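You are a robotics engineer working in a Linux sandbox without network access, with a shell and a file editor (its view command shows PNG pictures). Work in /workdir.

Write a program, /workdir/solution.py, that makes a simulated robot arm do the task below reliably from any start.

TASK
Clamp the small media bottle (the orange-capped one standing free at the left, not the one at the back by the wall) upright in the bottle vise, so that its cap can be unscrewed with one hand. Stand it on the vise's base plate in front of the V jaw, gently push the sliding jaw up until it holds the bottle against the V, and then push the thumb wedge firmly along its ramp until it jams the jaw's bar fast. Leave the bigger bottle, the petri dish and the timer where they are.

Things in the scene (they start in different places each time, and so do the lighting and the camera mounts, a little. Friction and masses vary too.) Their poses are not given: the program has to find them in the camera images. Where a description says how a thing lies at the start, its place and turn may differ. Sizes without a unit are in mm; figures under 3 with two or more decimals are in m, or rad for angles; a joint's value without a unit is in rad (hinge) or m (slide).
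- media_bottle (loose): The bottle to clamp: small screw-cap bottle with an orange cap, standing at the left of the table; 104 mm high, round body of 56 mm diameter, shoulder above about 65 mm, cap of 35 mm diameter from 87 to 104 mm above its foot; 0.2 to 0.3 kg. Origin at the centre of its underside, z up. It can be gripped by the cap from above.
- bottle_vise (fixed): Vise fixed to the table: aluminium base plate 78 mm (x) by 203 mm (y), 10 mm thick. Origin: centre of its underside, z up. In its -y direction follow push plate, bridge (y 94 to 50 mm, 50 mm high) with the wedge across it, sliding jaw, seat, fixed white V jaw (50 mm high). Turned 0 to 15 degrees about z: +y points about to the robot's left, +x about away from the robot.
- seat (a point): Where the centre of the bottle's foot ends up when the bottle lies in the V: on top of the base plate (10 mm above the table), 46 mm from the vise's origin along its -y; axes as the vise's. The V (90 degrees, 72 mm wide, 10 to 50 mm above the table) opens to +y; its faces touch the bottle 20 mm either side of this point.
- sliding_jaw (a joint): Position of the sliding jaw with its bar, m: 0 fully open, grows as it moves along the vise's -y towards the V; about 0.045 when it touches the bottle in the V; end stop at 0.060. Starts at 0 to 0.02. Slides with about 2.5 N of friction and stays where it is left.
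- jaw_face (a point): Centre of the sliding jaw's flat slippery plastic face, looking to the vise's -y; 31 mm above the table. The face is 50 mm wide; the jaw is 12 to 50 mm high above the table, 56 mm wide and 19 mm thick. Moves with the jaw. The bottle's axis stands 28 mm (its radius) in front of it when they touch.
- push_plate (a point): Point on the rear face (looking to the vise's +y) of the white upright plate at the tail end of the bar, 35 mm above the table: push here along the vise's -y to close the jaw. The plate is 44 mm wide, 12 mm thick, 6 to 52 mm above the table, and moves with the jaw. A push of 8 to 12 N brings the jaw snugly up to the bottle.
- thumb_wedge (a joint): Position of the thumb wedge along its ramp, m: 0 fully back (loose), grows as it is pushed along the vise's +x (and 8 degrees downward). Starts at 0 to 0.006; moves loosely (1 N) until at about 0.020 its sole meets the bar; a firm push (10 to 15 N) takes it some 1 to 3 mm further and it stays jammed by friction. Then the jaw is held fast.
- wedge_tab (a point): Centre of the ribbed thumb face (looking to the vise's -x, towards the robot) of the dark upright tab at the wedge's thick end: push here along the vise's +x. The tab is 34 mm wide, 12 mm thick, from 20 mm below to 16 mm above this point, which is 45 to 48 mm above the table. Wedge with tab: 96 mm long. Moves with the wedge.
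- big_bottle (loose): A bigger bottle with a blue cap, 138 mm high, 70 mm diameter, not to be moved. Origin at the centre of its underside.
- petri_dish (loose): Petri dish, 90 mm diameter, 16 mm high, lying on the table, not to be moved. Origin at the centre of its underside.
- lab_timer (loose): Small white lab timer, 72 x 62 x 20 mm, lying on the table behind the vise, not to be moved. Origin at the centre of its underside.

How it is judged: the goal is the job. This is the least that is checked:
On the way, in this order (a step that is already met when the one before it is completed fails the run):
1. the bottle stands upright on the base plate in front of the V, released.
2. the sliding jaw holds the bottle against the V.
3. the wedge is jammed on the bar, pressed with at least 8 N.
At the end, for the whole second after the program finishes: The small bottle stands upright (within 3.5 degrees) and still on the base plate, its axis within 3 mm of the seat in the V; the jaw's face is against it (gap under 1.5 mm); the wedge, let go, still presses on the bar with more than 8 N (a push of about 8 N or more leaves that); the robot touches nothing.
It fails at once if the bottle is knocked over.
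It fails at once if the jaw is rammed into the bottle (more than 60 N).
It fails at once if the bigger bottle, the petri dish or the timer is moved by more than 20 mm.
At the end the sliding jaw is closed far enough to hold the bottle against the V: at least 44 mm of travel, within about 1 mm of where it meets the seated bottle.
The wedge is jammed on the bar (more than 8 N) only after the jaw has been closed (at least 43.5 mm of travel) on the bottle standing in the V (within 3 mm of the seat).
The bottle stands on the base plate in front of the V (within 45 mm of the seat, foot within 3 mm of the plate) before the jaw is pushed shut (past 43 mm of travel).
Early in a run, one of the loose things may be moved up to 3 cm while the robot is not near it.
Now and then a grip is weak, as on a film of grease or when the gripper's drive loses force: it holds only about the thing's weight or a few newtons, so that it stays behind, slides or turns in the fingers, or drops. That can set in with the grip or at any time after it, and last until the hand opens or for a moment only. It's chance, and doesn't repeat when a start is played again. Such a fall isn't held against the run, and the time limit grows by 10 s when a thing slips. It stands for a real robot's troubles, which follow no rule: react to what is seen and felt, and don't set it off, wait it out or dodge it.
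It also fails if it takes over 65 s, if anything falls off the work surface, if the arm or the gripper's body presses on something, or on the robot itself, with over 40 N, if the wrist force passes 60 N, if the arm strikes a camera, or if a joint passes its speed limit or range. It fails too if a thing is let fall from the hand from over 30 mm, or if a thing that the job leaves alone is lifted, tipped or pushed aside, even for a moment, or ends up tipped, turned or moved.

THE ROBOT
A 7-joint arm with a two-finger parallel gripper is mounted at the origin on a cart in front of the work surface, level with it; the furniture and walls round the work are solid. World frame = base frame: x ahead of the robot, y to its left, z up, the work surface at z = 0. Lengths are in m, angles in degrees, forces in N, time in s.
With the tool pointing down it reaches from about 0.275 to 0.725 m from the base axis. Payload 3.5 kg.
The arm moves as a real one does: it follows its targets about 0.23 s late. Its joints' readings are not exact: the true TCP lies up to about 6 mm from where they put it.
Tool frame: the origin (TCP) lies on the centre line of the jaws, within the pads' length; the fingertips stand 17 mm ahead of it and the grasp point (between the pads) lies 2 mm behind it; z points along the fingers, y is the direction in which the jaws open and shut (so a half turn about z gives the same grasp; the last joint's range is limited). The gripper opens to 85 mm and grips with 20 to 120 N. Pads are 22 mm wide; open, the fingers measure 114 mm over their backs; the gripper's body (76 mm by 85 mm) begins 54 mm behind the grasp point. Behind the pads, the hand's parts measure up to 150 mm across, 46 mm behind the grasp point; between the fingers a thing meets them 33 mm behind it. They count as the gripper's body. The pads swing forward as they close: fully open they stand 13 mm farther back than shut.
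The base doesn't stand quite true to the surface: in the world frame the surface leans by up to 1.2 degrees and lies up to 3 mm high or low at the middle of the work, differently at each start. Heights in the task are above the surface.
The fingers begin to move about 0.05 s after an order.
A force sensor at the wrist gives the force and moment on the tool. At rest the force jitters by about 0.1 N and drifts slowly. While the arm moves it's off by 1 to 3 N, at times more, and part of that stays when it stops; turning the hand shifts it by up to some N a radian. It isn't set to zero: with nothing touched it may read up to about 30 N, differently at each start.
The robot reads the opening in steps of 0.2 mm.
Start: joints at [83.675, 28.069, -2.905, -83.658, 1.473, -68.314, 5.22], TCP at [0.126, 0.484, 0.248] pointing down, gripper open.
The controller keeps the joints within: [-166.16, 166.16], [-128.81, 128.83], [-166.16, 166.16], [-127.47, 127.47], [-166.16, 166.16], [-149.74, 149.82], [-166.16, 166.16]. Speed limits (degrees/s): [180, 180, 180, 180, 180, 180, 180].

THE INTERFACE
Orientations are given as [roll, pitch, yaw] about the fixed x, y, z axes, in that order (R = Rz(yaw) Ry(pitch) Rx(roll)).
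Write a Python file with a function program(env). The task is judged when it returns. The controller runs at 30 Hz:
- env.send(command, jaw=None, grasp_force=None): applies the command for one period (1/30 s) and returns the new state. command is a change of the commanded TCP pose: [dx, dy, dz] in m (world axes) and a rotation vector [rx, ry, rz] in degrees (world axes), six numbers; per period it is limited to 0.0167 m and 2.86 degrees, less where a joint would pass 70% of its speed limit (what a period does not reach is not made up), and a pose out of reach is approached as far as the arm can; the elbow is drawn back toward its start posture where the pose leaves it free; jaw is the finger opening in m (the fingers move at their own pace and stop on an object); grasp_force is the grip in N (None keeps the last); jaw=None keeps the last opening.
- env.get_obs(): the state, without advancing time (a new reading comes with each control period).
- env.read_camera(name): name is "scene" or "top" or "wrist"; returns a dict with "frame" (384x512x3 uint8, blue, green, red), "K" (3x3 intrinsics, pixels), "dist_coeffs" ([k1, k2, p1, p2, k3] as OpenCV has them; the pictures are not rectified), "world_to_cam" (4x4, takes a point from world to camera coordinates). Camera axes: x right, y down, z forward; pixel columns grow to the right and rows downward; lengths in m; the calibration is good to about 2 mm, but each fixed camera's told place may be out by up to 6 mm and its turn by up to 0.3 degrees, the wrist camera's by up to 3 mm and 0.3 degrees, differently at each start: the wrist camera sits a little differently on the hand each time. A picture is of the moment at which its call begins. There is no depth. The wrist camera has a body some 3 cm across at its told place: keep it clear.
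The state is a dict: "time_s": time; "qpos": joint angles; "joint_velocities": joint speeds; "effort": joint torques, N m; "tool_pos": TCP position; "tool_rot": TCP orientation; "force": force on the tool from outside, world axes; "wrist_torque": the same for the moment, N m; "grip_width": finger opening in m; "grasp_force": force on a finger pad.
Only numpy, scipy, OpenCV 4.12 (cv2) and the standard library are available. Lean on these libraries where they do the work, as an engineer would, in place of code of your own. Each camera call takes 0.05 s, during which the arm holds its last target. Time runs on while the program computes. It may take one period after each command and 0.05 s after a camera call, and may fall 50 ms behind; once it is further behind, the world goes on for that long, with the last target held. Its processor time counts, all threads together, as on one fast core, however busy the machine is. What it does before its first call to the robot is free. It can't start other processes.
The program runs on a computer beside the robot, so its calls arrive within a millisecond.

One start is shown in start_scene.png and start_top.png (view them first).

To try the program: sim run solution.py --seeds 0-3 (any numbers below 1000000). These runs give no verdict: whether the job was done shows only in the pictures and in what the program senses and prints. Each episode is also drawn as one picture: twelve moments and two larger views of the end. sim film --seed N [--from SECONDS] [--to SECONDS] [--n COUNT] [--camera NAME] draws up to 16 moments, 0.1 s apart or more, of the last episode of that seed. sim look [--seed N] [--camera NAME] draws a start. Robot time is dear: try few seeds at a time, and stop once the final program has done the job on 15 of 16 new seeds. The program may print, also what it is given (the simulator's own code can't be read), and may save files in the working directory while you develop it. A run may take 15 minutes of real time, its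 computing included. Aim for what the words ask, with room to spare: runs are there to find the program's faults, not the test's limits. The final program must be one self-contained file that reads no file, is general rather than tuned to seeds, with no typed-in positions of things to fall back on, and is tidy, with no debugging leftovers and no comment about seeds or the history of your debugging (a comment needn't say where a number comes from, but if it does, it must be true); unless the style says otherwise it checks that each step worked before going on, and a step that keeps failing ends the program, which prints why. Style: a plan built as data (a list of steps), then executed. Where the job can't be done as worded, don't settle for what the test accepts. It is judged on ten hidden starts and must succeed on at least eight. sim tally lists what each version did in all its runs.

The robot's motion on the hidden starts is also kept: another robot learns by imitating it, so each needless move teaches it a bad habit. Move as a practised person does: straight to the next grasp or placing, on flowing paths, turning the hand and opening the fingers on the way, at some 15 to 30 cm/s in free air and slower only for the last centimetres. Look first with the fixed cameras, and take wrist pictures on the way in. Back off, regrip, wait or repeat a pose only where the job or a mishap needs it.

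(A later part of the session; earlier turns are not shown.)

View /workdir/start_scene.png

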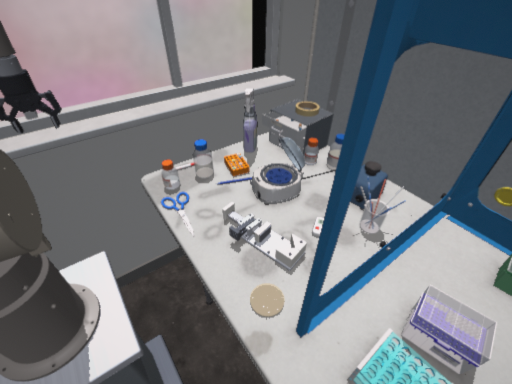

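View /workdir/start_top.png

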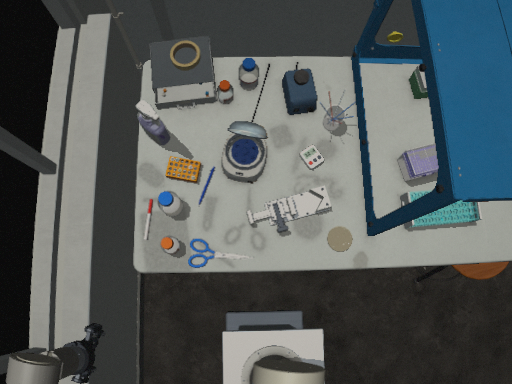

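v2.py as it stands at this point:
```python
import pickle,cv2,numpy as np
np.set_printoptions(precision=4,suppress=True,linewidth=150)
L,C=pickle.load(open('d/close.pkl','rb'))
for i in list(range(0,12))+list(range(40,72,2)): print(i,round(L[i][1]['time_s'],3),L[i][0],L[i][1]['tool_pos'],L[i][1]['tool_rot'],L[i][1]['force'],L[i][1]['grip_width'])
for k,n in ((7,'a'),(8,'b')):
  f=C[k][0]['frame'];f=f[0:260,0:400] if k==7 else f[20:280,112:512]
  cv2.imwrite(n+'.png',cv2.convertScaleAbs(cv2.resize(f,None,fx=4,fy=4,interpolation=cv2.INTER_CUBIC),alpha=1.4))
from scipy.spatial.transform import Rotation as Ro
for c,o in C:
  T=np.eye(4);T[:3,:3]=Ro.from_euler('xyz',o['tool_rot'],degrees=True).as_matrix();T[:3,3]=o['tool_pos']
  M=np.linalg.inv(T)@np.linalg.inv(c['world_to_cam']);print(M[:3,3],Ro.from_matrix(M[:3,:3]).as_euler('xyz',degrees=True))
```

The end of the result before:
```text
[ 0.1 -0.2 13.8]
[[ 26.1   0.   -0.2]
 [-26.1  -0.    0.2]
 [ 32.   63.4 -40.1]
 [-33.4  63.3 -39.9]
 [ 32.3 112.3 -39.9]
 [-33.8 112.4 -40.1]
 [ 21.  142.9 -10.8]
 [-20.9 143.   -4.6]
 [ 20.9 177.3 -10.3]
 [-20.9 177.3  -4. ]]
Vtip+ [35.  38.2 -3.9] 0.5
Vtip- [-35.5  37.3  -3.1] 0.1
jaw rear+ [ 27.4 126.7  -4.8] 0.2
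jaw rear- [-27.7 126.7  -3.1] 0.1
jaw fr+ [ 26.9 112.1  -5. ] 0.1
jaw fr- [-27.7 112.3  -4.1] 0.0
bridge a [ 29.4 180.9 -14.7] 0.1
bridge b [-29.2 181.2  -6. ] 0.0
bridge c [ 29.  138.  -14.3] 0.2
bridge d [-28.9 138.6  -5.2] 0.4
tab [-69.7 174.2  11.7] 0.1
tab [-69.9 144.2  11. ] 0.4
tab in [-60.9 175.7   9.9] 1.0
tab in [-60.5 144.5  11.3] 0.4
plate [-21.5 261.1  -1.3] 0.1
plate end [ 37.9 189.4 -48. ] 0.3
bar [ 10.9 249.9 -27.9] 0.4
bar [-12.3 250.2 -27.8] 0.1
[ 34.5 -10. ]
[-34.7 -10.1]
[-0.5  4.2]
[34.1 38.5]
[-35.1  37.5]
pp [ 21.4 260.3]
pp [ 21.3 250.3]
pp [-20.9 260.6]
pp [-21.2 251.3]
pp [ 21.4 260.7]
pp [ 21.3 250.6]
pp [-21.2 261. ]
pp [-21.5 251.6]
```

```bash
cd /workdir; cat > vis.py <<'E'
import cv2
import numpy as np
from scipy.optimize import least_squares
from scipy.spatial.transform import Rotation

CAP_RADIUS, CAP_HEIGHT, BOTTLE_HEIGHT = 0.0175, 0.017, 0.104
REACH = 0.76
SCREWS = 1e-3 * np.array([
    [26, -88.4, 53.5], [-26, -88.4, 53.5],
    [33, -25, 13.5], [-33, -25, 13.5], [33, 24, 13.5], [-33, 24, 13.5],
    [21, 54.6, 43], [-21, 54.6, 49.2], [21, 88.9, 43], [-21, 88.9, 49.2]])
ORANGE = ((3, 130, 45), (16, 255, 255))
BLUE = ((100, 130, 45), (116, 255, 255))

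class View:
    def __init__(self, shot):
        self.frame = shot["frame"]
        self.K = np.asarray(shot["K"], float)
        self.dist = np.asarray(shot["dist_coeffs"], float)
        pose = np.asarray(shot["world_to_cam"], float)
        self.R, self.t = pose[:3, :3], pose[:3, 3]
        self.eye = -self.R.T @ self.t
    def project(self, points):
        p = np.asarray(points) @ self.R.T + self.t
        n = p[..., :2] / np.maximum(p[..., 2:], 1e-3)
        r2 = np.minimum((n * n).sum(-1, keepdims=True), 2.0)
        return n * (1 + self.dist[0] * r2) * np.diag(self.K)[:2] + self.K[:2, 2]
    def on_plane(self, pixel, z):
        n = cv2.undistortPoints(np.array([[pixel]], float), self.K, self.dist).ravel()
        ray = self.R.T @ np.r_[n, 1]
        return self.eye + ray * (z - self.eye[2]) / ray[2]
    def scale(self, point):
        return self.K[0, 0] / max(self.R[2] @ point + self.t[2], 1e-3)
    def mask(self, colour):
        return cv2.inRange(cv2.cvtColor(self.frame, cv2.COLOR_BGR2HSV), *colour)
    def log_gray(self):
        return np.log(cv2.cvtColor(self.frame, cv2.COLOR_BGR2GRAY).astype(np.float32) + 10)

def sample(image, pixels):
    flat = pixels.reshape(-1, pixels.shape[-2], 2).astype(np.float32)
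    return cv2.remap(image, flat, None, cv2.INTER_LINEAR).reshape(pixels.shape[:-1])

def dark_spots(gray, radius):
    return cv2.GaussianBlur(gray, (0, 0), 1.1 * radius) - cv2.GaussianBlur(gray, (0, 0), 0.55 * radius)

def turn(yaw):
    return Rotation.from_euler("z", yaw, degrees=True).as_matrix()

def find_caps(view, colour, radius, height):
    size = int(1.2 * radius * view.scale(view.on_plane(view.K[:2, 2], height))) | 1
    mask = cv2.morphologyEx(view.mask(colour), cv2.MORPH_OPEN, cv2.getStructuringElement(cv2.MORPH_ELLIPSE, (size, size)))
    _, _, stats, centres = cv2.connectedComponentsWithStats(mask)
    found = []
    for stat, centre in zip(stats[1:], centres[1:]):
        p = view.on_plane(centre, height - CAP_HEIGHT / 2)
        ratio = stat[cv2.CC_STAT_AREA] / (np.pi * (radius * view.scale(p)) ** 2)
        found.append((np.r_[p[:2], height].round(3), round(ratio,2)))
    return found

def find_vise(view):
    gray = view.log_gray()
    spots = np.clip(dark_spots(gray, 1.3), -0.03, 0.08)
    along = np.linspace(-0.02, 0.02, 5)
    wedge = np.array([[x, 0.072, 0.047] for x in np.linspace(-0.055, 0.005, 7)] + [[-0.064, y, 0.06] for y in (0.062, 0.072, 0.082)])
    rails = np.array([[x, y, 0.045] for x in (-0.01, 0, 0.01) for y in (0.055, 0.089)] + [[x, y, 0.01] for x in (-0.015, 0.015) for y in (-0.03, -0.015, 0)])
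    def best(centre, half, step, yaws, score):
        ticks = [np.arange(-h, h + 1e-9, step) for h in half]
        grid = np.stack(np.meshgrid(*ticks, [0.0]), -1).reshape(-1, 1, 3) + centre
        scores = np.array([score(lambda pts: view.project(grid + pts @ turn(a).T)) for a in yaws])
        i, j = np.unravel_index(scores.argmax(), scores.shape)
        return grid[j, 0], yaws[i], scores[i, j]
    smooth = cv2.GaussianBlur(gray, (0, 0), 0.8)
    def contrast(at):
        light, dark = sample(smooth, at(rails)), sample(smooth, at(wedge))
        return light.mean(1) - dark.mean(1) - light.std(1) - dark.std(1)
    p, yaw, s1 = best(np.array([0.52, -0.03, 0]), (0.2, 0.3), 0.005, [3, 12], contrast)
    p2, yaw2, s2 = best(p, (0.03, 0.021), 0.0015, np.arange(-3, 18.5, 1), lambda at: sample(spots, at(SCREWS)).mean(1))
    return p,yaw,s1,p2,yaw2,s2
E
cat > t.py <<'E'
from vis import *
import pickle,time
np.set_printoptions(precision=4,suppress=True,linewidth=150)
out=[]
for i in range(12):
    D=pickle.load(open(f'd/s{i}.pkl','rb'));v=View(D['top'])
    t=time.time();r=find_vise(v);print(i,r,round(time.time()-t,3))
    c=find_caps(v,ORANGE,CAP_RADIUS,.104);print('   ',c,find_caps(v,BLUE,.023,.138))
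    h=cv2.cvtColor(v.frame,cv2.COLOR_BGR2HSV);u=v.project(min(c,key=lambda a:a[0][0])[0]).astype(int);k=v.project([.68,.29,.03]).astype(int);w=h[k[1]-8:k[1]+8,k[0]-8:k[0]+8].reshape(-1,3)
    print('    cap',h[u[1],u[0]],'rack',np.median(w[w[:,1]>130],0))
    c0=v.project(r[3]+[0,.03,0]).astype(int)-[60,35]
    im=cv2.resize(v.frame[c0[1]:c0[1]+70,c0[0]:c0[0]+120],None,fx=5,fy=5,interpolation=cv2.INTER_CUBIC)
    for u in v.project(r[3]+SCREWS@turn(r[4]).T):cv2.circle(im,tuple(((u-c0+.5)*5).astype(int)),9,(0,0,255),1)
    out.append(im)
cv2.imwrite('a.png',np.vstack([np.hstack(out[i:i+3]) for i in range(0,12,3)]))
E
python3 t.py
```

View /workdir/a.png

```text
0 (array([ 0.555, -0.08 ,  0.   ]), 12, np.float32(0.6280258), array([ 0.555 , -0.0785,  0.    ]), np.float64(15.0), np.float32(0.06990583)) 0.191
    [(array([0.932, 0.149, 0.104]), np.float64(1.02)), (array([0.474, 0.335, 0.104]), np.float64(1.05)), (array([ 0.312, -0.656,  0.104]), np.float64(5.04))] [(array([ 1.178, -0.383,  0.138]), np.float64(0.59)), (array([ 0.857, -0.64 ,  0.138]), np.float64(102.72)), (array([0.991, 0.067, 0.138]), np.float64(0.74)), (array([0.696, 0.085, 0.138]), np.float64(2.86)), (array([0.583, 0.318, 0.138]), np.float64(0.8)), (array([ 0.487, -0.289,  0.138]), np.float64(0.29)), (array([ 0.485, -0.376,  0.138]), np.float64(0.29)), (array([ 0.454, -0.322,  0.138]), np.float64(1.37))]
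    cap [ 13 175 131] rack [ 14. 211. 216.]
1 (array([ 0.515, -0.08 ,  0.   ]), 3, np.float32(0.709883), array([ 0.5105, -0.0815,  0.    ]), np.float64(0.0), np.float32(0.07394775)) 0.229
    [(array([0.946, 0.14 , 0.104]), np.float64(1.02)), (array([0.394, 0.357, 0.104]), np.float64(1.09)), (array([ 0.314, -0.658,  0.104]), np.float64(5.0))] [(array([ 0.874, -0.621,  0.138]), np.float64(107.14)), (array([1.004, 0.056, 0.138]), np.float64(0.84)), (array([0.704, 0.076, 0.138]), np.float64(2.89)), (array([ 0.643, -0.297,  0.138]), np.float64(0.41)), (array([ 0.6  , -0.297,  0.138]), np.float64(0.4)), (array([0.589, 0.31 , 0.138]), np.float64(0.79)), (array([ 0.554, -0.297,  0.138]), np.float64(0.39))]
    cap [ 11 159 127] rack [ 14. 204. 213.]
2 (array([ 0.585, -0.16 ,  0.   ]), 12, np.float32(0.4919452), array([ 0.567, -0.163,  0.   ]), np.float64(2.0), np.float32(0.057889022)) 0.176
    [(array([0.947, 0.142, 0.104]), np.float64(1.0)), (array([0.531, 0.181, 0.104]), np.float64(1.01)), (array([ 0.315, -0.66 ,  0.104]), np.float64(5.38))] [(array([ 0.861, -0.634,  0.138]), np.float64(116.89)), (array([1.006, 0.059, 0.138]), np.float64(0.78)), (array([0.704, 0.077, 0.138]), np.float64(2.87)), (array([0.585, 0.297, 0.138]), np.float64(0.82))]
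    cap [ 12 169 143] rack [ 15.  210.5 222. ]
3 (array([ 0.56 , -0.085,  0.   ]), 3, np.float32(0.77907383), array([ 0.56  , -0.0835,  0.    ]), np.float64(4.0), np.float32(0.0692151)) 0.162
    [(array([0.937, 0.138, 0.104]), np.float64(1.01)), (array([0.447, 0.291, 0.104]), np.float64(1.06)), (array([ 0.307, -0.657,  0.104]), np.float64(5.51))] [(array([ 1.211, -0.413,  0.138]), np.float64(1.13)), (array([ 0.88 , -0.667,  0.138]), np.float64(108.58)), (array([ 1.139, -0.374,  0.138]), np.float64(0.74)), (array([0.995, 0.056, 0.138]), np.float64(0.78)), (array([0.696, 0.075, 0.138]), np.float64(2.87)), (array([0.581, 0.297, 0.138]), np.float64(0.83)), (array([ 0.494, -0.437,  0.138]), np.float64(1.88)), (array([ 0.459, -0.341,  0.138]), np.float64(1.15))]
    cap [ 12 170 126] rack [ 17. 200. 209.]
4 (array([ 0.575, -0.18 ,  0.   ]), 3, np.float32(0.7047118), array([ 0.581, -0.18 ,  0.   ]), np.float64(9.0), np.float32(0.06995913)) 0.153
    [(array([0.94 , 0.138, 0.104]), np.float64(1.02)), (array([0.548, 0.301, 0.104]), np.float64(0.97)), (array([ 0.313, -0.666,  0.104]), np.float64(4.95))] [(array([ 0.859, -0.633,  0.138]), np.float64(114.54)), (array([1.   , 0.055, 0.138]), np.float64(0.81)), (array([0.697, 0.072, 0.138]), np.float64(2.86)), (array([0.419, 0.329, 0.138]), np.float64(0.81))]
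    cap [ 12 159 133] rack [ 14. 208. 219.]
5 (array([ 0.495, -0.05 ,  0.   ]), 3, np.float32(0.7087384), array([ 0.495, -0.05 ,  0.   ]), np.float64(1.0), np.float32(0.07317835)) 0.177
    [(array([0.932, 0.142, 0.104]), np.float64(1.01)), (array([0.465, 0.334, 0.104]), np.float64(1.04)), (array([ 0.307, -0.662,  0.104]), np.float64(4.98))] [(array([ 0.852, -0.643,  0.138]), np.float64(116.16)), (array([0.99 , 0.06 , 0.138]), np.float64(0.81)), (array([0.694, 0.079, 0.138]), np.float64(2.84)), (array([0.56 , 0.307, 0.138]), np.float64(0.82))]
    cap [ 12 171 125] rack [ 17. 201. 211.]
6 (array([ 0.57, -0.19,  0.  ]), 3, np.float32(0.5874941), array([ 0.576, -0.187,  0.   ]), np.float64(5.0), np.float32(0.07073995)) 0.195
    [(array([0.942, 0.141, 0.104]), np.float64(0.81)), (array([0.557, 0.305, 0.104]), np.float64(0.93)), (array([ 0.316, -0.678,  0.104]), np.float64(5.36))] [(array([ 0.926, -0.65 ,  0.138]), np.float64(111.0)), (array([1.003, 0.059, 0.138]), np.float64(0.62)), (array([0.423, 0.324, 0.138]), np.float64(0.81))]
    cap [ 11 152 116] rack [ 16.  179.5 192. ]
7 (array([ 0.565, -0.12 ,  0.   ]), 12, np.float32(0.79662085), array([ 0.568, -0.12 ,  0.   ]), np.float64(11.0), np.float32(0.07658641)) 0.199
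    [(array([0.939, 0.139, 0.104]), np.float64(1.01)), (array([0.546, 0.326, 0.104]), np.float64(1.04)), (array([ 0.309, -0.666,  0.104]), np.float64(5.71))] [(array([ 0.859, -0.664,  0.138]), np.float64(115.85)), (array([0.997, 0.058, 0.138]), np.float64(0.8)), (array([0.698, 0.076, 0.138]), np.float64(2.9)), (array([0.445, 0.325, 0.138]), np.float64(0.84))]
    cap [ 12 171 131] rack [ 17. 206. 218.]
8 (array([ 0.655, -0.18 ,  0.   ]), 12, np.float32(0.7081884), array([ 0.6505, -0.1815,  0.    ]), np.float64(11.0), np.float32(0.07560031)) 0.207
    [(array([0.945, 0.143, 0.104]), np.float64(0.97)), (array([0.587, 0.325, 0.104]), np.float64(0.99)), (array([ 0.316, -0.668,  0.104]), np.float64(5.89))] [(array([ 0.909, -0.615,  0.138]), np.float64(116.19)), (array([1.004, 0.061, 0.138]), np.float64(0.77)), (array([0.706, 0.08 , 0.138]), np.float64(2.92)), (array([0.476, 0.334, 0.138]), np.float64(0.81))]
    cap [ 12 176 132] rack [ 17. 202. 214.]
9 (array([ 0.54 , -0.125,  0.   ]), 3, np.float32(0.7849966), array([ 0.543, -0.122,  0.   ]), np.float64(4.0), np.float32(0.06979258)) 0.225
    [(array([0.943, 0.143, 0.104]), np.float64(1.0)), (array([0.513, 0.183, 0.104]), np.float64(1.03)), (array([ 0.318, -0.651,  0.104]), np.float64(4.81))] [(array([ 0.857, -0.647,  0.138]), np.float64(112.75)), (array([1.003, 0.06 , 0.138]), np.float64(0.76)), (array([0.7  , 0.077, 0.138]), np.float64(2.93)), (array([0.43 , 0.33 , 0.138]), np.float64(0.82))]
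    cap [ 12 174 119] rack [ 16. 213. 203.]
10 (array([ 0.515, -0.04 ,  0.   ]), 3, np.float32(0.6380365), array([ 0.515 , -0.0385,  0.    ]), np.float64(2.0), np.float32(0.06836973)) 0.199
    [(array([0.94 , 0.142, 0.104]), np.float64(1.09)), (array([0.574, 0.324, 0.104]), np.float64(0.98)), (array([ 0.313, -0.66 ,  0.104]), np.float64(5.4))] [(array([ 0.837, -0.659,  0.138]), np.float64(123.87)), (array([0.998, 0.06 , 0.138]), np.float64(0.81)), (array([0.443, 0.331, 0.138]), np.float64(0.75))]
    cap [ 12 167 148] rack [ 13. 188. 223.]
11 (array([ 0.515, -0.145,  0.   ]), 3, np.float32(0.7051041), array([ 0.512 , -0.1435,  0.    ]), np.float64(0.0), np.float32(0.058792233)) 0.205
    [(array([0.929, 0.142, 0.104]), np.float64(1.01)), (array([0.47 , 0.189, 0.104]), np.float64(0.95)), (array([ 0.304, -0.662,  0.104]), np.float64(5.37))] [(array([ 0.882, -0.624,  0.138]), np.float64(116.48)), (array([0.988, 0.06 , 0.138]), np.float64(0.83)), (array([0.688, 0.08 , 0.138]), np.float64(2.74)), (array([0.564, 0.31 , 0.138]), np.float64(0.8))]
    cap [ 12 161 135] rack [ 14.  200.5 137. ]
```

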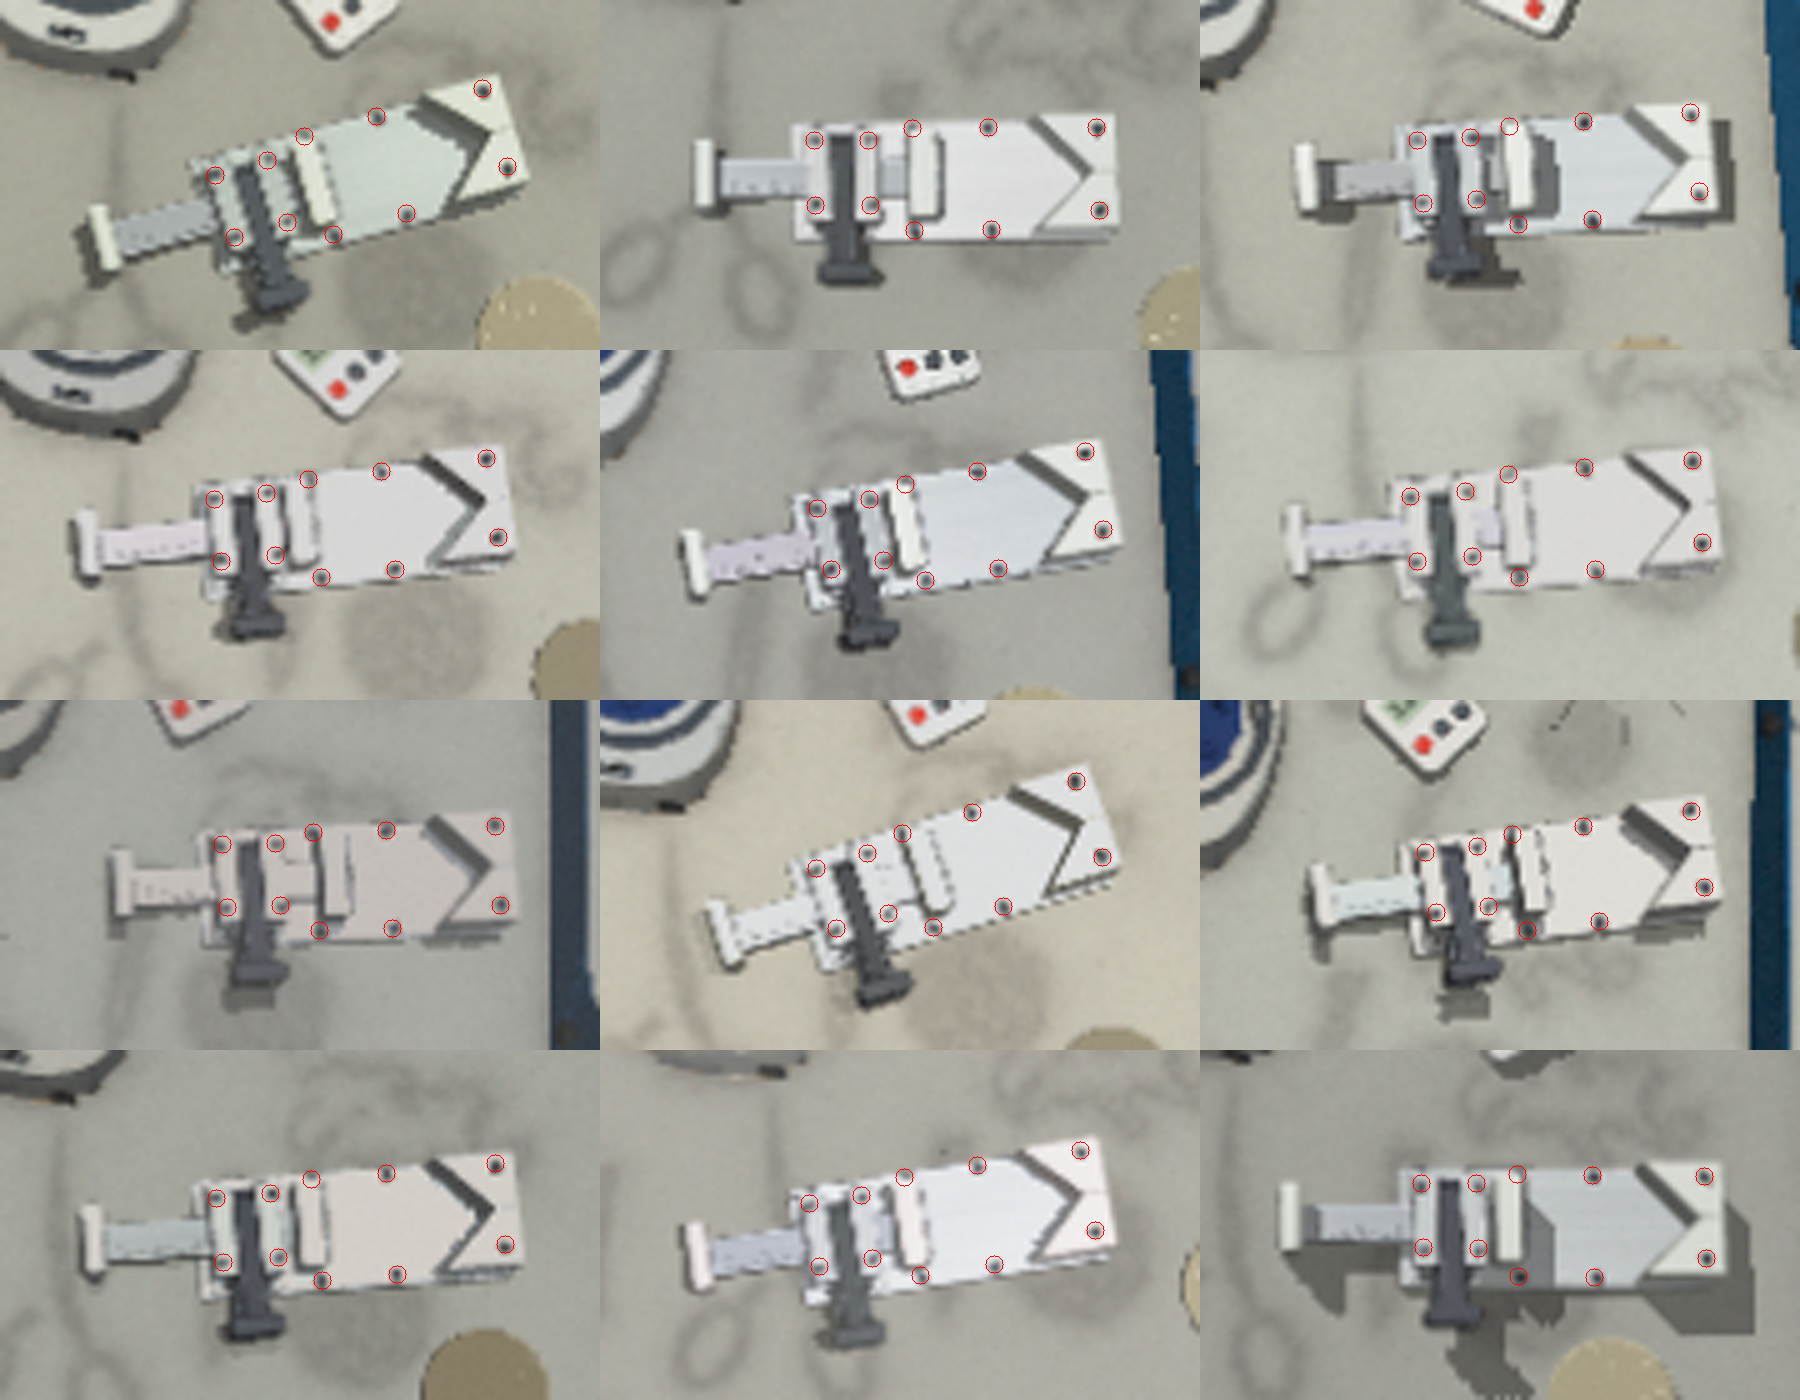

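```bash
cd /workdir; cat > solution.py <<'E'
"""Stand the small media bottle in the vise, close the jaw on it and jam the thumb wedge.

The top camera finds the bottle and the vise, wrist pictures taken on the way refine both,
and every contact is made by feel. The job is the list PLAN at the end of this file.
Lengths are in m, angles in degrees, forces in N, times in s.
"""
from collections import namedtuple

import cv2
import numpy as np
from scipy.optimize import least_squares
from scipy.spatial.transform import Rotation

# Robot
RATE = 30
START_TCP = np.array([0.126, 0.484, 0.248])
REACH = 0.75
FINGERTIP = 0.017
PAD_HALF_WIDTH = 0.011
FREE_SPEED, TURN_SPEED = 0.2, 60.0          # averages over a stroke
OPENING, GRIP_FORCE = 0.065, 60.0
UP = np.array([0.0, 0.0, 1.0])

# Bottles
BOTTLE_HEIGHT, CAP_RADIUS, CAP_HEIGHT = 0.104, 0.0175, 0.017
BIG_HEIGHT, BIG_CAP_RADIUS = 0.138, 0.020
ORANGE = ((3, 130, 45), (16, 255, 255))     # HSV ranges
BLUE = ((100, 130, 45), (116, 255, 255))
CARRY_HEIGHT = 0.085                        # of the bottle's foot, clear of the whole vise

# Vise, in its own frame
SCREW_RADIUS = 0.004
SCREWS = 1e-3 * np.array([
    [26, -88.4, 53.5], [-26, -88.4, 53.5],
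    [33, -25, 13.5], [-33, -25, 13.5], [33, 24, 13.5], [-33, 24, 13.5],
    [21, 54.6, 43], [-21, 54.6, 49.2], [21, 88.9, 43], [-21, 88.9, 49.2]])
WEDGE_POINTS = 1e-3 * np.array([[x, 72, 47] for x in range(-55, 6, 10)]
                               + [[-64, y, 60] for y in (62, 72, 82)])
METAL_POINTS = 1e-3 * np.array([[x, y, 45] for x in (-10, 0, 10) for y in (55, 89)]
                               + [[x, y, 10] for x in (-15, 15) for y in (-30, -15, 0)])
SEAT = np.array([0.0, -0.046, 0.010])
STAND = SEAT + [0.0, 0.006, 0.0]            # set down just clear of the V

# A part to push: the fingertip's place on it when fully back, the way it goes, the travel
# at which it should come tight, the push to give, and the hand's yaw in the vise's frame.
Slide = namedtuple("Slide", "name start direction tight tolerance force hand_yaw")
JAW = Slide("jaw", np.array([0.0, 0.1805, 0.030]), np.array([0.0, -1.0, 0.0]),
            0.045, 0.006, 10.0, 90.0)
WEDGE = Slide("wedge", np.array([-0.074, 0.072, 0.044]), np.array([0.990, 0.0, -0.139]),
              0.022, 0.007, 13.0, 0.0)
RUN_UP = 0.010


class StepFailed(Exception):
    """A step did not have the effect it should have had."""


def require(condition, reason):
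    if not condition:
        raise StepFailed(reason)


def turn(yaw):
    return Rotation.from_euler("z", yaw, degrees=True).as_matrix()


def distance(a, b):
    """Horizontal distance between two points."""
    return float(np.linalg.norm((a - b)[:2]))


# ---------------------------------------------------------------- seeing

class View:
    """One picture with its calibration."""

    def __init__(self, shot):
        self.frame = shot["frame"]
        self.K = np.asarray(shot["K"], float)
        self.dist = np.asarray(shot["dist_coeffs"], float)
        pose = np.asarray(shot["world_to_cam"], float)
        self.R, self.t = pose[:3, :3], pose[:3, 3]
        self.eye = -self.R.T @ self.t

    def project(self, points):
        p = points @ self.R.T + self.t
        n = p[..., :2] / np.maximum(p[..., 2:], 1e-3)
        r2 = np.minimum(n[..., :1] ** 2 + n[..., 1:] ** 2, 2.0)
        return n * (1 + self.dist[0] * r2) * np.diag(self.K)[:2] + self.K[:2, 2]

    def on_plane(self, pixel, z):
        n = cv2.undistortPoints(np.array([[pixel]], float), self.K, self.dist).ravel()
        ray = self.R.T @ np.r_[n, 1.0]
        return self.eye + ray * (z - self.eye[2]) / ray[2]

    def scale(self, point):
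        """Pixels per metre at a point."""
        return self.K[0, 0] / max(self.R[2] @ point + self.t[2], 0.05)

    def inside(self, pixels, margin):
        size = np.array(self.frame.shape[1::-1])
        return np.all((pixels >= margin) & (pixels <= size - 1 - margin), axis=-1)

    def log_gray(self):
        return np.log(cv2.cvtColor(self.frame, cv2.COLOR_BGR2GRAY).astype(np.float32) + 10)

    def blobs(self, colour, width):
        """Outlines of the solid patches of a colour that are at least `width` pixels wide."""
        mask = cv2.inRange(cv2.cvtColor(self.frame, cv2.COLOR_BGR2HSV), *colour)
        disc = cv2.getStructuringElement(cv2.MORPH_ELLIPSE, (int(width) | 1,) * 2)
        mask = cv2.morphologyEx(mask, cv2.MORPH_OPEN, disc)
        outlines, _ = cv2.findContours(mask, cv2.RETR_EXTERNAL, cv2.CHAIN_APPROX_NONE)
        return [outline[:, 0] for outline in outlines]


class Vise:
    """The vise's pose in the world."""

    def __init__(self, origin, yaw, lean=(0.0, 0.0)):
        self.origin, self.yaw, self.lean = np.asarray(origin), float(yaw), np.asarray(lean)
        self.R = Rotation.from_rotvec([*lean, 0.0], degrees=True).as_matrix() @ turn(yaw)

    def world(self, points):
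        return points @ self.R.T + self.origin

    def local(self, point):
        return (point - self.origin) @ self.R


def sample(image, pixels):
    return cv2.remap(image, pixels.astype(np.float32), None, cv2.INTER_LINEAR)


def dark_spots(gray, radius):
    return cv2.GaussianBlur(gray, (0, 0), 1.1 * radius) - cv2.GaussianBlur(gray, (0, 0), 0.55 * radius)


def search(view, centre, half_size, step, yaws, score):
    """Score vise poses on a grid; returns their origins, best yaws and scores."""
    ticks = [np.arange(-half, half + step / 2, step) for half in half_size]
    grid = np.stack(np.meshgrid(*ticks, [0.0]), -1).reshape(-1, 1, 3) + centre
    scores = np.array([score(lambda points: view.project(grid + points @ turn(yaw).T))
                       for yaw in yaws])
    return grid[:, 0], np.asarray(yaws)[scores.argmax(0)], scores.max(0)


def match_screws(view, spots, centre, half_size, step, yaws):
    """Best fit of the screw pattern near `centre`, as (score, pose)."""
    spots = np.clip(spots, -0.03, 0.08)
    origins, yaws, scores = search(view, centre, half_size, step, yaws,
                                   lambda at: sample(spots, at(SCREWS)).mean(1))
    best = scores.argmax()
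    return scores[best], Vise(origins[best], yaws[best])


def find_vise(view):
    """Search the top picture for the dark wedge on bright metal, and confirm by the screws."""
    gray = view.log_gray()
    smooth = cv2.GaussianBlur(gray, (0, 0), 0.8)
    spots = dark_spots(gray, SCREW_RADIUS * view.scale(np.zeros(3)))

    def contrast(at):
        light, dark = sample(smooth, at(METAL_POINTS)), sample(smooth, at(WEDGE_POINTS))
        return light.mean(1) - dark.mean(1) - light.std(1) - dark.std(1)

    origins, _, scores = search(view, np.array([0.7 * REACH, 0, 0]), (0.22, 0.32), 0.005,
                                (3, 12), contrast)
    for _ in range(6):
        centre = origins[scores.argmax()]
        score, vise = match_screws(view, spots, centre, (0.030, 0.018), 0.002, np.arange(-3, 19, 1.5))
        if score > 0.042:
            return vise
        scores[np.linalg.norm(origins - centre, axis=1) < 0.02] = -np.inf
    return None


def refine_vise(view, guess, doubt):
    """Fit the vise's pose to the screws in a wrist picture; None if too few show."""
    scale = view.scale(guess.world(SCREWS.mean(0)))
    spots = dark_spots(view.log_gray(), np.clip(SCREW_RADIUS * scale, 2.0, 6.0))
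    _, rough = match_screws(view, spots, guess.origin, (doubt, doubt), 0.002,
                            guess.yaw + np.array([-1.5, 0, 1.5]))
    reach = int(np.ceil(0.004 * scale)) + 1
    seen, pixels = [], []
    for screw, pixel in zip(SCREWS, view.project(rough.world(SCREWS))):
        if not view.inside(pixel, reach + 4):
            continue
        corner = np.round(pixel).astype(int) - reach
        window = spots[corner[1]:corner[1] + 2 * reach + 1, corner[0]:corner[0] + 2 * reach + 1]
        _, peak, _, (x, y) = cv2.minMaxLoc(window)
        if peak > 0.08 and 0 < min(x, y) and max(x, y) < 2 * reach:
            shift = [0.5 * (a - c) / (a - 2 * b + c - 1e-9)
                     for a, b, c in (window[y, x - 1:x + 2], window[y - 1:y + 2, x])]
            seen.append(screw)
            pixels.append(corner + [x, y] + shift)
    if len(seen) < 5:
        return None
    seen, pixels = np.array(seen), np.array(pixels)
    prior = np.r_[guess.origin, guess.yaw, guess.lean]
    spread = np.array([0.01, 0.01, 0.005, 1.0, 0.7, 0.7])

    def pose(x):
        x = prior + x * spread
        return Vise(x[:3], x[3], x[4:])

    def errors(x):
        return view.project(pose(x).world(seen)) - pixels

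    start = (np.r_[rough.origin, rough.yaw, guess.lean] - prior) / spread
    fit = least_squares(lambda x: np.r_[errors(x).ravel() / 0.5, x], start,
                        loss="soft_l1", max_nfev=12)
    return pose(fit.x) if (np.linalg.norm(errors(fit.x), axis=1) < 1.2).sum() >= 5 else None


def find_cap(view, colour, radius, height):
    """Top centre of the best cap-sized disc of a colour within reach in the top picture."""
    found = []
    for outline in view.blobs(colour, 1.2 * radius * view.scale(height * UP)):
        centre, size = cv2.minEnclosingCircle(outline)
        point = view.on_plane(centre, height - CAP_HEIGHT / 2)
        expected = radius * view.scale(point)
        misfit = abs(size / expected - 1) + abs(cv2.contourArea(outline) / (np.pi * expected ** 2) - 0.9)
        if misfit < 0.6 and np.hypot(*point[:2]) < REACH and point[1] > -0.28:
            found.append((misfit, point[0], point[1], height))
    return np.array(min(found)[1:]) if found else None


ANGLES = np.linspace(0, 2 * np.pi, 32, endpoint=False)
DIRECTIONS = np.c_[np.cos(ANGLES), np.sin(ANGLES)]
CAP_RIMS = np.vstack([np.c_[CAP_RADIUS * DIRECTIONS, np.full(len(ANGLES), z)]
                      for z in (-0.001, -CAP_HEIGHT)])


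def refine_cap(view, guess, doubt):
    """Fit the top centre of the orange cap to its outline in a wrist picture; None if unseen."""
    scale = view.scale(guess)
    best = None
    for outline in view.blobs(ORANGE, np.clip(0.5 * CAP_RADIUS * scale, 5, 13)):
        start = view.on_plane(outline.mean(0), guess[2] - CAP_HEIGHT / 2) + UP * CAP_HEIGHT / 2
        if distance(start, guess) > doubt or not view.inside(outline, 2).all():
            continue
        extent = (outline @ DIRECTIONS.T).max(0) + 0.3

        def errors(mm):
            return (view.project(start + mm / 1000 + CAP_RIMS) @ DIRECTIONS.T).max(0) - extent

        fit = least_squares(lambda mm: np.r_[errors(mm), mm[2] / 6], np.zeros(3),
                            loss="soft_l1", max_nfev=12)
        misfit = np.abs(errors(fit.x)).mean()
        if misfit < 1.3 and abs(fit.x[2]) < 25 and (best is None or misfit < best[0]):
            best = misfit, start + fit.x / 1000
    return None if best is None else best[1]


# ---------------------------------------------------------------- moving

class Arm:
    """Moves the downward-pointing hand by smooth strokes, which blend where they overlap."""

    def __init__(self, env):
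        self.env = env
        self.state = env.get_obs()
        self.target = np.r_[START_TCP, self.state["tool_rot"][2]]    # x, y, z, yaw as commanded
        self.goal = self.target.copy()                               # the same after all strokes
        self.strokes = []
        self.jaw = None
        self.forces = [self.state["force"]]

    @property
    def position(self):
        return np.asarray(self.state["tool_pos"])

    @property
    def rotation(self):
        return Rotation.from_euler("xyz", self.state["tool_rot"], degrees=True).as_matrix()

    @property
    def width(self):
        return self.state["grip_width"]

    def force(self, periods=2):
        return np.mean(self.forces[-periods:], axis=0)

    def look(self, camera):
        self.state = self.env.get_obs()
        return View(self.env.read_camera(camera))

    def stroke(self, position, yaw=None, time=None, delay=0.0):
        """Add a stroke from the present goal to a new one; returns how long it lasts."""
        goal = np.r_[position, self.goal[3] if yaw is None else yaw]
        change = goal - self.goal
        if time is None:
            length = np.linalg.norm(change[:3])
            time = max(length / FREE_SPEED, 2.6 * np.sqrt(length), abs(change[3]) / TURN_SPEED, 0.2)
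        periods = max(1, round(time * RATE))
        share = np.linspace(0, 1, periods + 1)
        steps = np.r_[np.zeros(round(delay * RATE)), np.diff(share ** 2 * (3 - 2 * share))]
        self.strokes.append(list(np.outer(steps, change)))
        self.goal = goal
        return time

    def tick(self, extra=np.zeros(3)):
        """One control period: the strokes under way plus a direct displacement."""
        direct = np.r_[extra, 0.0]
        step = direct + sum(stroke.pop(0) for stroke in self.strokes)
        self.strokes = [stroke for stroke in self.strokes if stroke]
        self.target = self.target + step
        self.goal = self.goal + direct
        self.state = self.env.send([*step[:3], 0.0, 0.0, step[3]], jaw=self.jaw, grasp_force=GRIP_FORCE)
        self.forces.append(self.state["force"])

    def run(self, time=None, watch=None):
        """Go on for a time, or to the end of the strokes."""
        periods = max(map(len, self.strokes), default=0) if time is None else round(time * RATE)
        for _ in range(periods):
            self.tick()
            if watch:
                watch()

    def settle(self, tolerance, watch=None):
        """Finish the strokes and let the lagging arm catch up."""
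        self.run(watch=watch)
        for _ in range(RATE // 2):
            if np.linalg.norm(self.position - self.goal[:3]) < tolerance:
                break
            self.run(1 / RATE, watch)

    def halt(self):
        self.strokes = []
        self.goal = self.target.copy()


# ---------------------------------------------------------------- the steps

class Job:
    """The arm and what is known about the scene."""

    def __init__(self, env):
        self.arm = Arm(env)
        self.vise = None
        self.vise_seen_close = False
        self.cap = None             # top centre of the cap while the bottle stands
        self.held = None            # the same in the tool frame while it is carried
        self.big_cap = None

    def update_vise(self, view):
        vise = refine_vise(view, self.vise, 0.006 if self.vise_seen_close else 0.018)
        if vise:
            self.vise, self.vise_seen_close = vise, True
        print('DBG vise', self.arm.state['time_s'], vise and (vise.origin, vise.yaw, vise.lean))
        return vise is not None

    def update_cap(self, view, doubt):
        cap = refine_cap(view, self.cap, doubt)
        if cap is not None:
            self.cap = cap
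        print('DBG cap', self.arm.state['time_s'], cap)
        return cap is not None

    def update_held(self, view):
        arm = self.arm
        cap = refine_cap(view, arm.position + arm.rotation @ self.held, 0.02)
        if cap is not None:
            self.held = (cap - arm.position) @ arm.rotation
        print('DBG held', self.arm.state['time_s'], cap is not None and self.held)

    def watch_grip(self):
        require(self.arm.width > 2 * CAP_RADIUS - 0.006, "the bottle slipped out of the fingers")

    def hand_over_stand(self, height):
        """Where the TCP must be for the bottle's foot to be `height` above its place."""
        cap = self.vise.world(STAND) + UP * (BOTTLE_HEIGHT + height)
        return cap - turn(self.vise.yaw + JAW.hand_yaw) @ (self.held * [1, -1, -1])

    def hand_at(self, slide, travel):
        """Where the TCP is when the side of the shut fingers has a part at `travel`."""
        return self.vise.world(slide.start + slide.direction * (travel - PAD_HALF_WIDTH)) + UP * FINGERTIP


def survey(job):
    view = job.arm.look("top")
    job.cap = find_cap(view, ORANGE, CAP_RADIUS, BOTTLE_HEIGHT)
    job.big_cap = find_cap(view, BLUE, BIG_CAP_RADIUS, BIG_HEIGHT)
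    job.vise = job.vise or find_vise(view)
    require(job.cap is not None, "no orange cap in the top picture")
    require(job.vise is not None, "no vise in the top picture")
    print('DBG', job.cap, job.big_cap, job.vise.origin, job.vise.yaw)


def grasp_yaw(job):
    """A yaw on the way to the vise's that keeps the fingers' backs away from the big bottle."""
    yaw = 50.0
    if job.big_cap is not None and distance(job.big_cap, job.cap) < 0.17:
        dx, dy = (job.big_cap - job.cap)[:2]
        bearing = (np.degrees(np.arctan2(dy, dx)) - yaw + 90) % 180 + yaw - 90
        yaw = np.clip(yaw, bearing - 30, bearing + 30)
    return yaw


def reach_bottle(job):
    arm, hover = job.arm, 0.085 * UP
    arm.jaw = OPENING
    time = arm.stroke(job.cap + hover, grasp_yaw(job))
    seen = False
    for wait in (time - 0.65, 0.3):
        arm.run(wait)
        seen |= job.update_cap(arm.look("wrist"), 0.05)
        arm.stroke(job.cap + hover, time=0.4)
    if not seen:
        arm.settle(0.005)
        require(job.update_cap(arm.look("wrist"), 0.06), "the wrist camera does not see the cap")
        arm.stroke(job.cap + hover, time=0.4)
    arm.stroke(job.cap, time=1.0)
    for wait in (0.4, 0.35):
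        arm.run(wait)
        job.update_cap(arm.look("wrist"), 0.04)
        arm.stroke(job.cap, time=0.3)
    arm.settle(0.003)


def grip_cap(job):
    arm = job.arm
    arm.jaw = 0.0
    widths = []
    while len(widths) < 6 or (widths[-3] - widths[-1] > 0.0003 and len(widths) < RATE):
        arm.tick()
        widths.append(arm.width)
    require(abs(arm.width - 2 * CAP_RADIUS) < 0.004, f"the fingers shut to {arm.width * 1000:.0f} mm")
    job.held = (job.cap - arm.position) @ arm.rotation
    print('DBG grip', arm.width, job.held)


def carry_bottle(job):
    arm = job.arm
    height = CARRY_HEIGHT - SEAT[2]
    arm.stroke(np.r_[arm.goal[:2], job.hand_over_stand(height)[2]], time=0.8)
    arm.run(0.35, job.watch_grip)
    time = arm.stroke(job.hand_over_stand(height), job.vise.yaw + JAW.hand_yaw)
    for wait in (0.4, time - 1.0, 0.3, 0.25):
        arm.run(wait, job.watch_grip)
        view = arm.look("wrist")
        job.update_held(view)
        job.update_vise(view)
        arm.stroke(job.hand_over_stand(height), time=0.35)
    require(job.vise_seen_close, "the wrist camera does not see the vise")
    arm.stroke(job.hand_over_stand(0.005), time=1.0)
    arm.run(0.35, job.watch_grip)
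    view = arm.look("wrist")
    job.update_held(view)
    job.update_vise(view)
    arm.stroke(job.hand_over_stand(0.005), time=0.35)
    arm.run(watch=job.watch_grip)


def press(arm, direction, speed, force, limit, rest):
    """Creep along `direction` until it resists with `force` or the arm is `limit` further."""
    start = arm.target[:3].copy()
    while (rest - arm.force()) @ direction < force:
        if (arm.target[:3] - start) @ direction > limit:
            return False
        arm.tick(direction * speed / RATE)
    return True


def set_down(job):
    arm = job.arm
    touched = press(arm, -UP, 0.012, 3.0, 0.015, arm.force(10))
    print('DBG down', arm.state['time_s'], touched, arm.position - job.hand_over_stand(0))
    require(touched, "no touch")
    job.cap = job.vise.world(STAND) + UP * BOTTLE_HEIGHT
    arm.jaw = OPENING
    arm.run(0.25)


def go_behind_jaw(job):
    arm = job.arm
    start = job.hand_at(JAW, -RUN_UP)
    arm.stroke(arm.goal[:3] + 0.04 * UP, time=0.5)
    arm.run(0.3)
    time = arm.stroke(np.r_[start[:2], arm.goal[2] - 0.04], job.vise.yaw + JAW.hand_yaw)
    arm.run(0.35)
    view = arm.look("wrist")
    job.update_vise(view)
    job.update_cap(view, 0.02)
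    arm.jaw = 0.0
    arm.run(time - 0.35 - 0.3)
    arm.stroke(job.hand_at(JAW, -RUN_UP))
    arm.run()


def push(job, slide):
    arm = job.arm
    direction = job.vise.R @ slide.direction
    rest = arm.force(6)
    arm.stroke(job.hand_at(slide, slide.tight - 0.006), time=1.0)
    arm.run()
    tight = press(arm, direction, 0.005, slide.force - 2, 0.016, rest)
    arm.run(0.5)
    travel = (arm.position - job.hand_at(slide, 0)) @ direction
    print('DBG push', arm.state['time_s'], tight, travel, (rest - arm.force()) @ direction)


def go_behind_wedge(job):
    arm = job.arm
    back = job.hand_at(JAW, JAW.tight - 0.015)
    start = job.hand_at(WEDGE, -RUN_UP)
    corner = job.vise.world(np.r_[job.vise.local(start)[0], job.vise.local(back)[1], job.vise.local(start)[2]])
    arm.stroke(back, time=0.4)
    arm.run(0.2)
    arm.stroke(corner, time=0.9)
    arm.stroke(corner, job.vise.yaw + WEDGE.hand_yaw, time=1.3, delay=0.15)
    arm.run(0.6)
    arm.stroke(start, time=0.85)
    arm.run()
    job.update_vise(arm.look("wrist"))


def withdraw(job):
    arm = job.arm
    back = job.hand_at(WEDGE, WEDGE.tight - 0.02)
    arm.stroke(back, time=0.4)
    arm.stroke(back + 0.13 * UP, delay=0.2)
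    arm.settle(0.005)
    view = arm.look("wrist")
    job.update_vise(view)
    job.cap = job.vise.world(SEAT + UP * BOTTLE_HEIGHT)
    job.update_cap(view, 0.02)
    print('DBG end', job.vise.local(job.cap))


def program(env):
    np.set_printoptions(precision=4, suppress=True)
    job = Job(env)
    for f in (survey, reach_bottle, grip_cap, carry_bottle, set_down, go_behind_jaw, lambda j: push(j, JAW), go_behind_wedge, lambda j: push(j, WEDGE), withdraw):
        try:
            f(job)
        except StepFailed as e:
            print('FAILED', e); job.arm.halt(); job.arm.run(1.5); job.arm.look('wrist'); job.arm.look('top'); return
E
cat > dev.py <<'E'
import pickle,os,numpy as np,time
class Rec:
    def __init__(s,e): s.e=e;s.L=[];s.C=[];s.p=np.zeros(6)
    def get_obs(s): return s.e.get_obs()
    def send(s,c,jaw=None,grasp_force=None):
        o=s.e.send(c,jaw=jaw,grasp_force=grasp_force);s.p=s.p+c;s.L.append((s.p,o));return o
    def read_camera(s,n):
        o=s.e.get_obs();c=s.e.read_camera(n);s.C.append((n,c,o));return c
ns={'__name__':'solution'}
exec(compile(open('/workdir/solution.py').read(),'solution.py','exec'),ns)
def program(env):
    r=Rec(env)
    try: ns['program'](r)
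    finally:
        n='r%04x'%(int(time.time()*1000+os.getpid())%65536);pickle.dump((r.L,r.C),open(f'/workdir/d/{n}.pkl','wb'));print('rec',n)
E
cat > t.py <<'E'
from solution import *
import pickle,time
np.set_printoptions(precision=4,suppress=True,linewidth=150)
for i in range(12):
    D=pickle.load(open(f'd/s{i}.pkl','rb'));v=View(D['top'])
    t=time.time();r=find_vise(v);print(i,r.origin,r.yaw,round(time.time()-t,3),find_cap(v,ORANGE,CAP_RADIUS,.104),find_cap(v,BLUE,.02,.138))
    if i==0:g=r;cap=find_cap(v,ORANGE,CAP_RADIUS,.104)
L,C=pickle.load(open('d/close.pkl','rb'))
for c,o in C:
    v=View(c);t=time.time();r=refine_vise(v,g,.018);t1=time.time();k=refine_cap(v,cap,.05);print(r and (r.origin,round(r.yaw,2),r.lean),round(t1-t,3),k,round(time.time()-t1,3))
E
OMP_NUM_THREADS=1 python3 t.py
```

```text
0 [ 0.555 -0.08   0.   ] 15.0 0.185 [0.4752 0.3346 0.104 ] [0.5818 0.3176 0.138 ]
1 [ 0.511 -0.082  0.   ] 0.0 0.186 [0.3943 0.3572 0.104 ] [0.5884 0.3105 0.138 ]
2 [ 0.567 -0.162  0.   ] 1.5 0.174 [0.5313 0.1804 0.104 ] [0.5854 0.2975 0.138 ]
3 [ 0.56  -0.085  0.   ] 3.0 0.186 [0.4464 0.2913 0.104 ] [0.5808 0.2966 0.138 ]
4 [ 0.581 -0.18   0.   ] 9.0 0.167 [0.5479 0.301  0.104 ] [0.4197 0.3286 0.138 ]
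5 [ 0.495 -0.05   0.   ] 1.5 0.154 [0.4642 0.3339 0.104 ] [0.56   0.3073 0.138 ]
6 [ 0.576 -0.186  0.   ] 6.0 0.217 [0.5574 0.3051 0.104 ] [0.4233 0.3239 0.138 ]
7 [ 0.567 -0.12   0.   ] 12.0 0.099 [0.5461 0.3262 0.104 ] [0.4459 0.3241 0.138 ]
8 [ 0.651 -0.182  0.   ] 12.0 0.089 [0.587  0.3248 0.104 ] [0.4766 0.3344 0.138 ]
9 [ 0.544 -0.121  0.   ] 4.5 0.105 [0.5131 0.1833 0.104 ] [0.4302 0.3303 0.138 ]
10 [ 0.515 -0.038  0.   ] 3.0 0.167 [0.5735 0.324  0.104 ] [0.4435 0.3307 0.138 ]
11 [ 0.511 -0.145  0.   ] 0.0 0.126 [0.4695 0.1892 0.104 ] [0.5635 0.3102 0.138 ]
None 0.009 None 0.002
None 0.006 None 0.016
None 0.012 [0.4818 0.3292 0.1069] 0.009
(array([ 0.5624, -0.0877, -0.0016]), 13.98, array([ 0.5827, -0.3067])) 0.031 [0.5062 0.3128 0.1169] 0.016
(array([ 0.5617, -0.0884, -0.0001]), 13.67, array([0.0674, 0.1932])) 0.035 None 0.005
(array([ 0.5614, -0.0889,  0.0018]), 13.83, array([-0.0265,  0.8627])) 0.032 None 0.003
(array([ 0.5615, -0.0895,  0.0017]), 13.82, array([-0.0492,  0.4375])) 0.023 None 0.004
(array([ 0.5611, -0.0901,  0.002 ]), 13.79, array([0.186 , 0.8054])) 0.036 None 0.004
(array([ 0.5615, -0.089 ,  0.0011]), 13.63, array([0.0423, 0.0491])) 0.034 None 0.003
(array([ 0.5613, -0.0917,  0.0013]), 13.71, array([-0.0534,  0.4327])) 0.034 None 0.004
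(array([ 0.5613, -0.0918,  0.0008]), 13.63, array([-0.215 ,  0.3285])) 0.042 None 0.004
None 0.013 None 0.004
None 0.015 None 0.004
```

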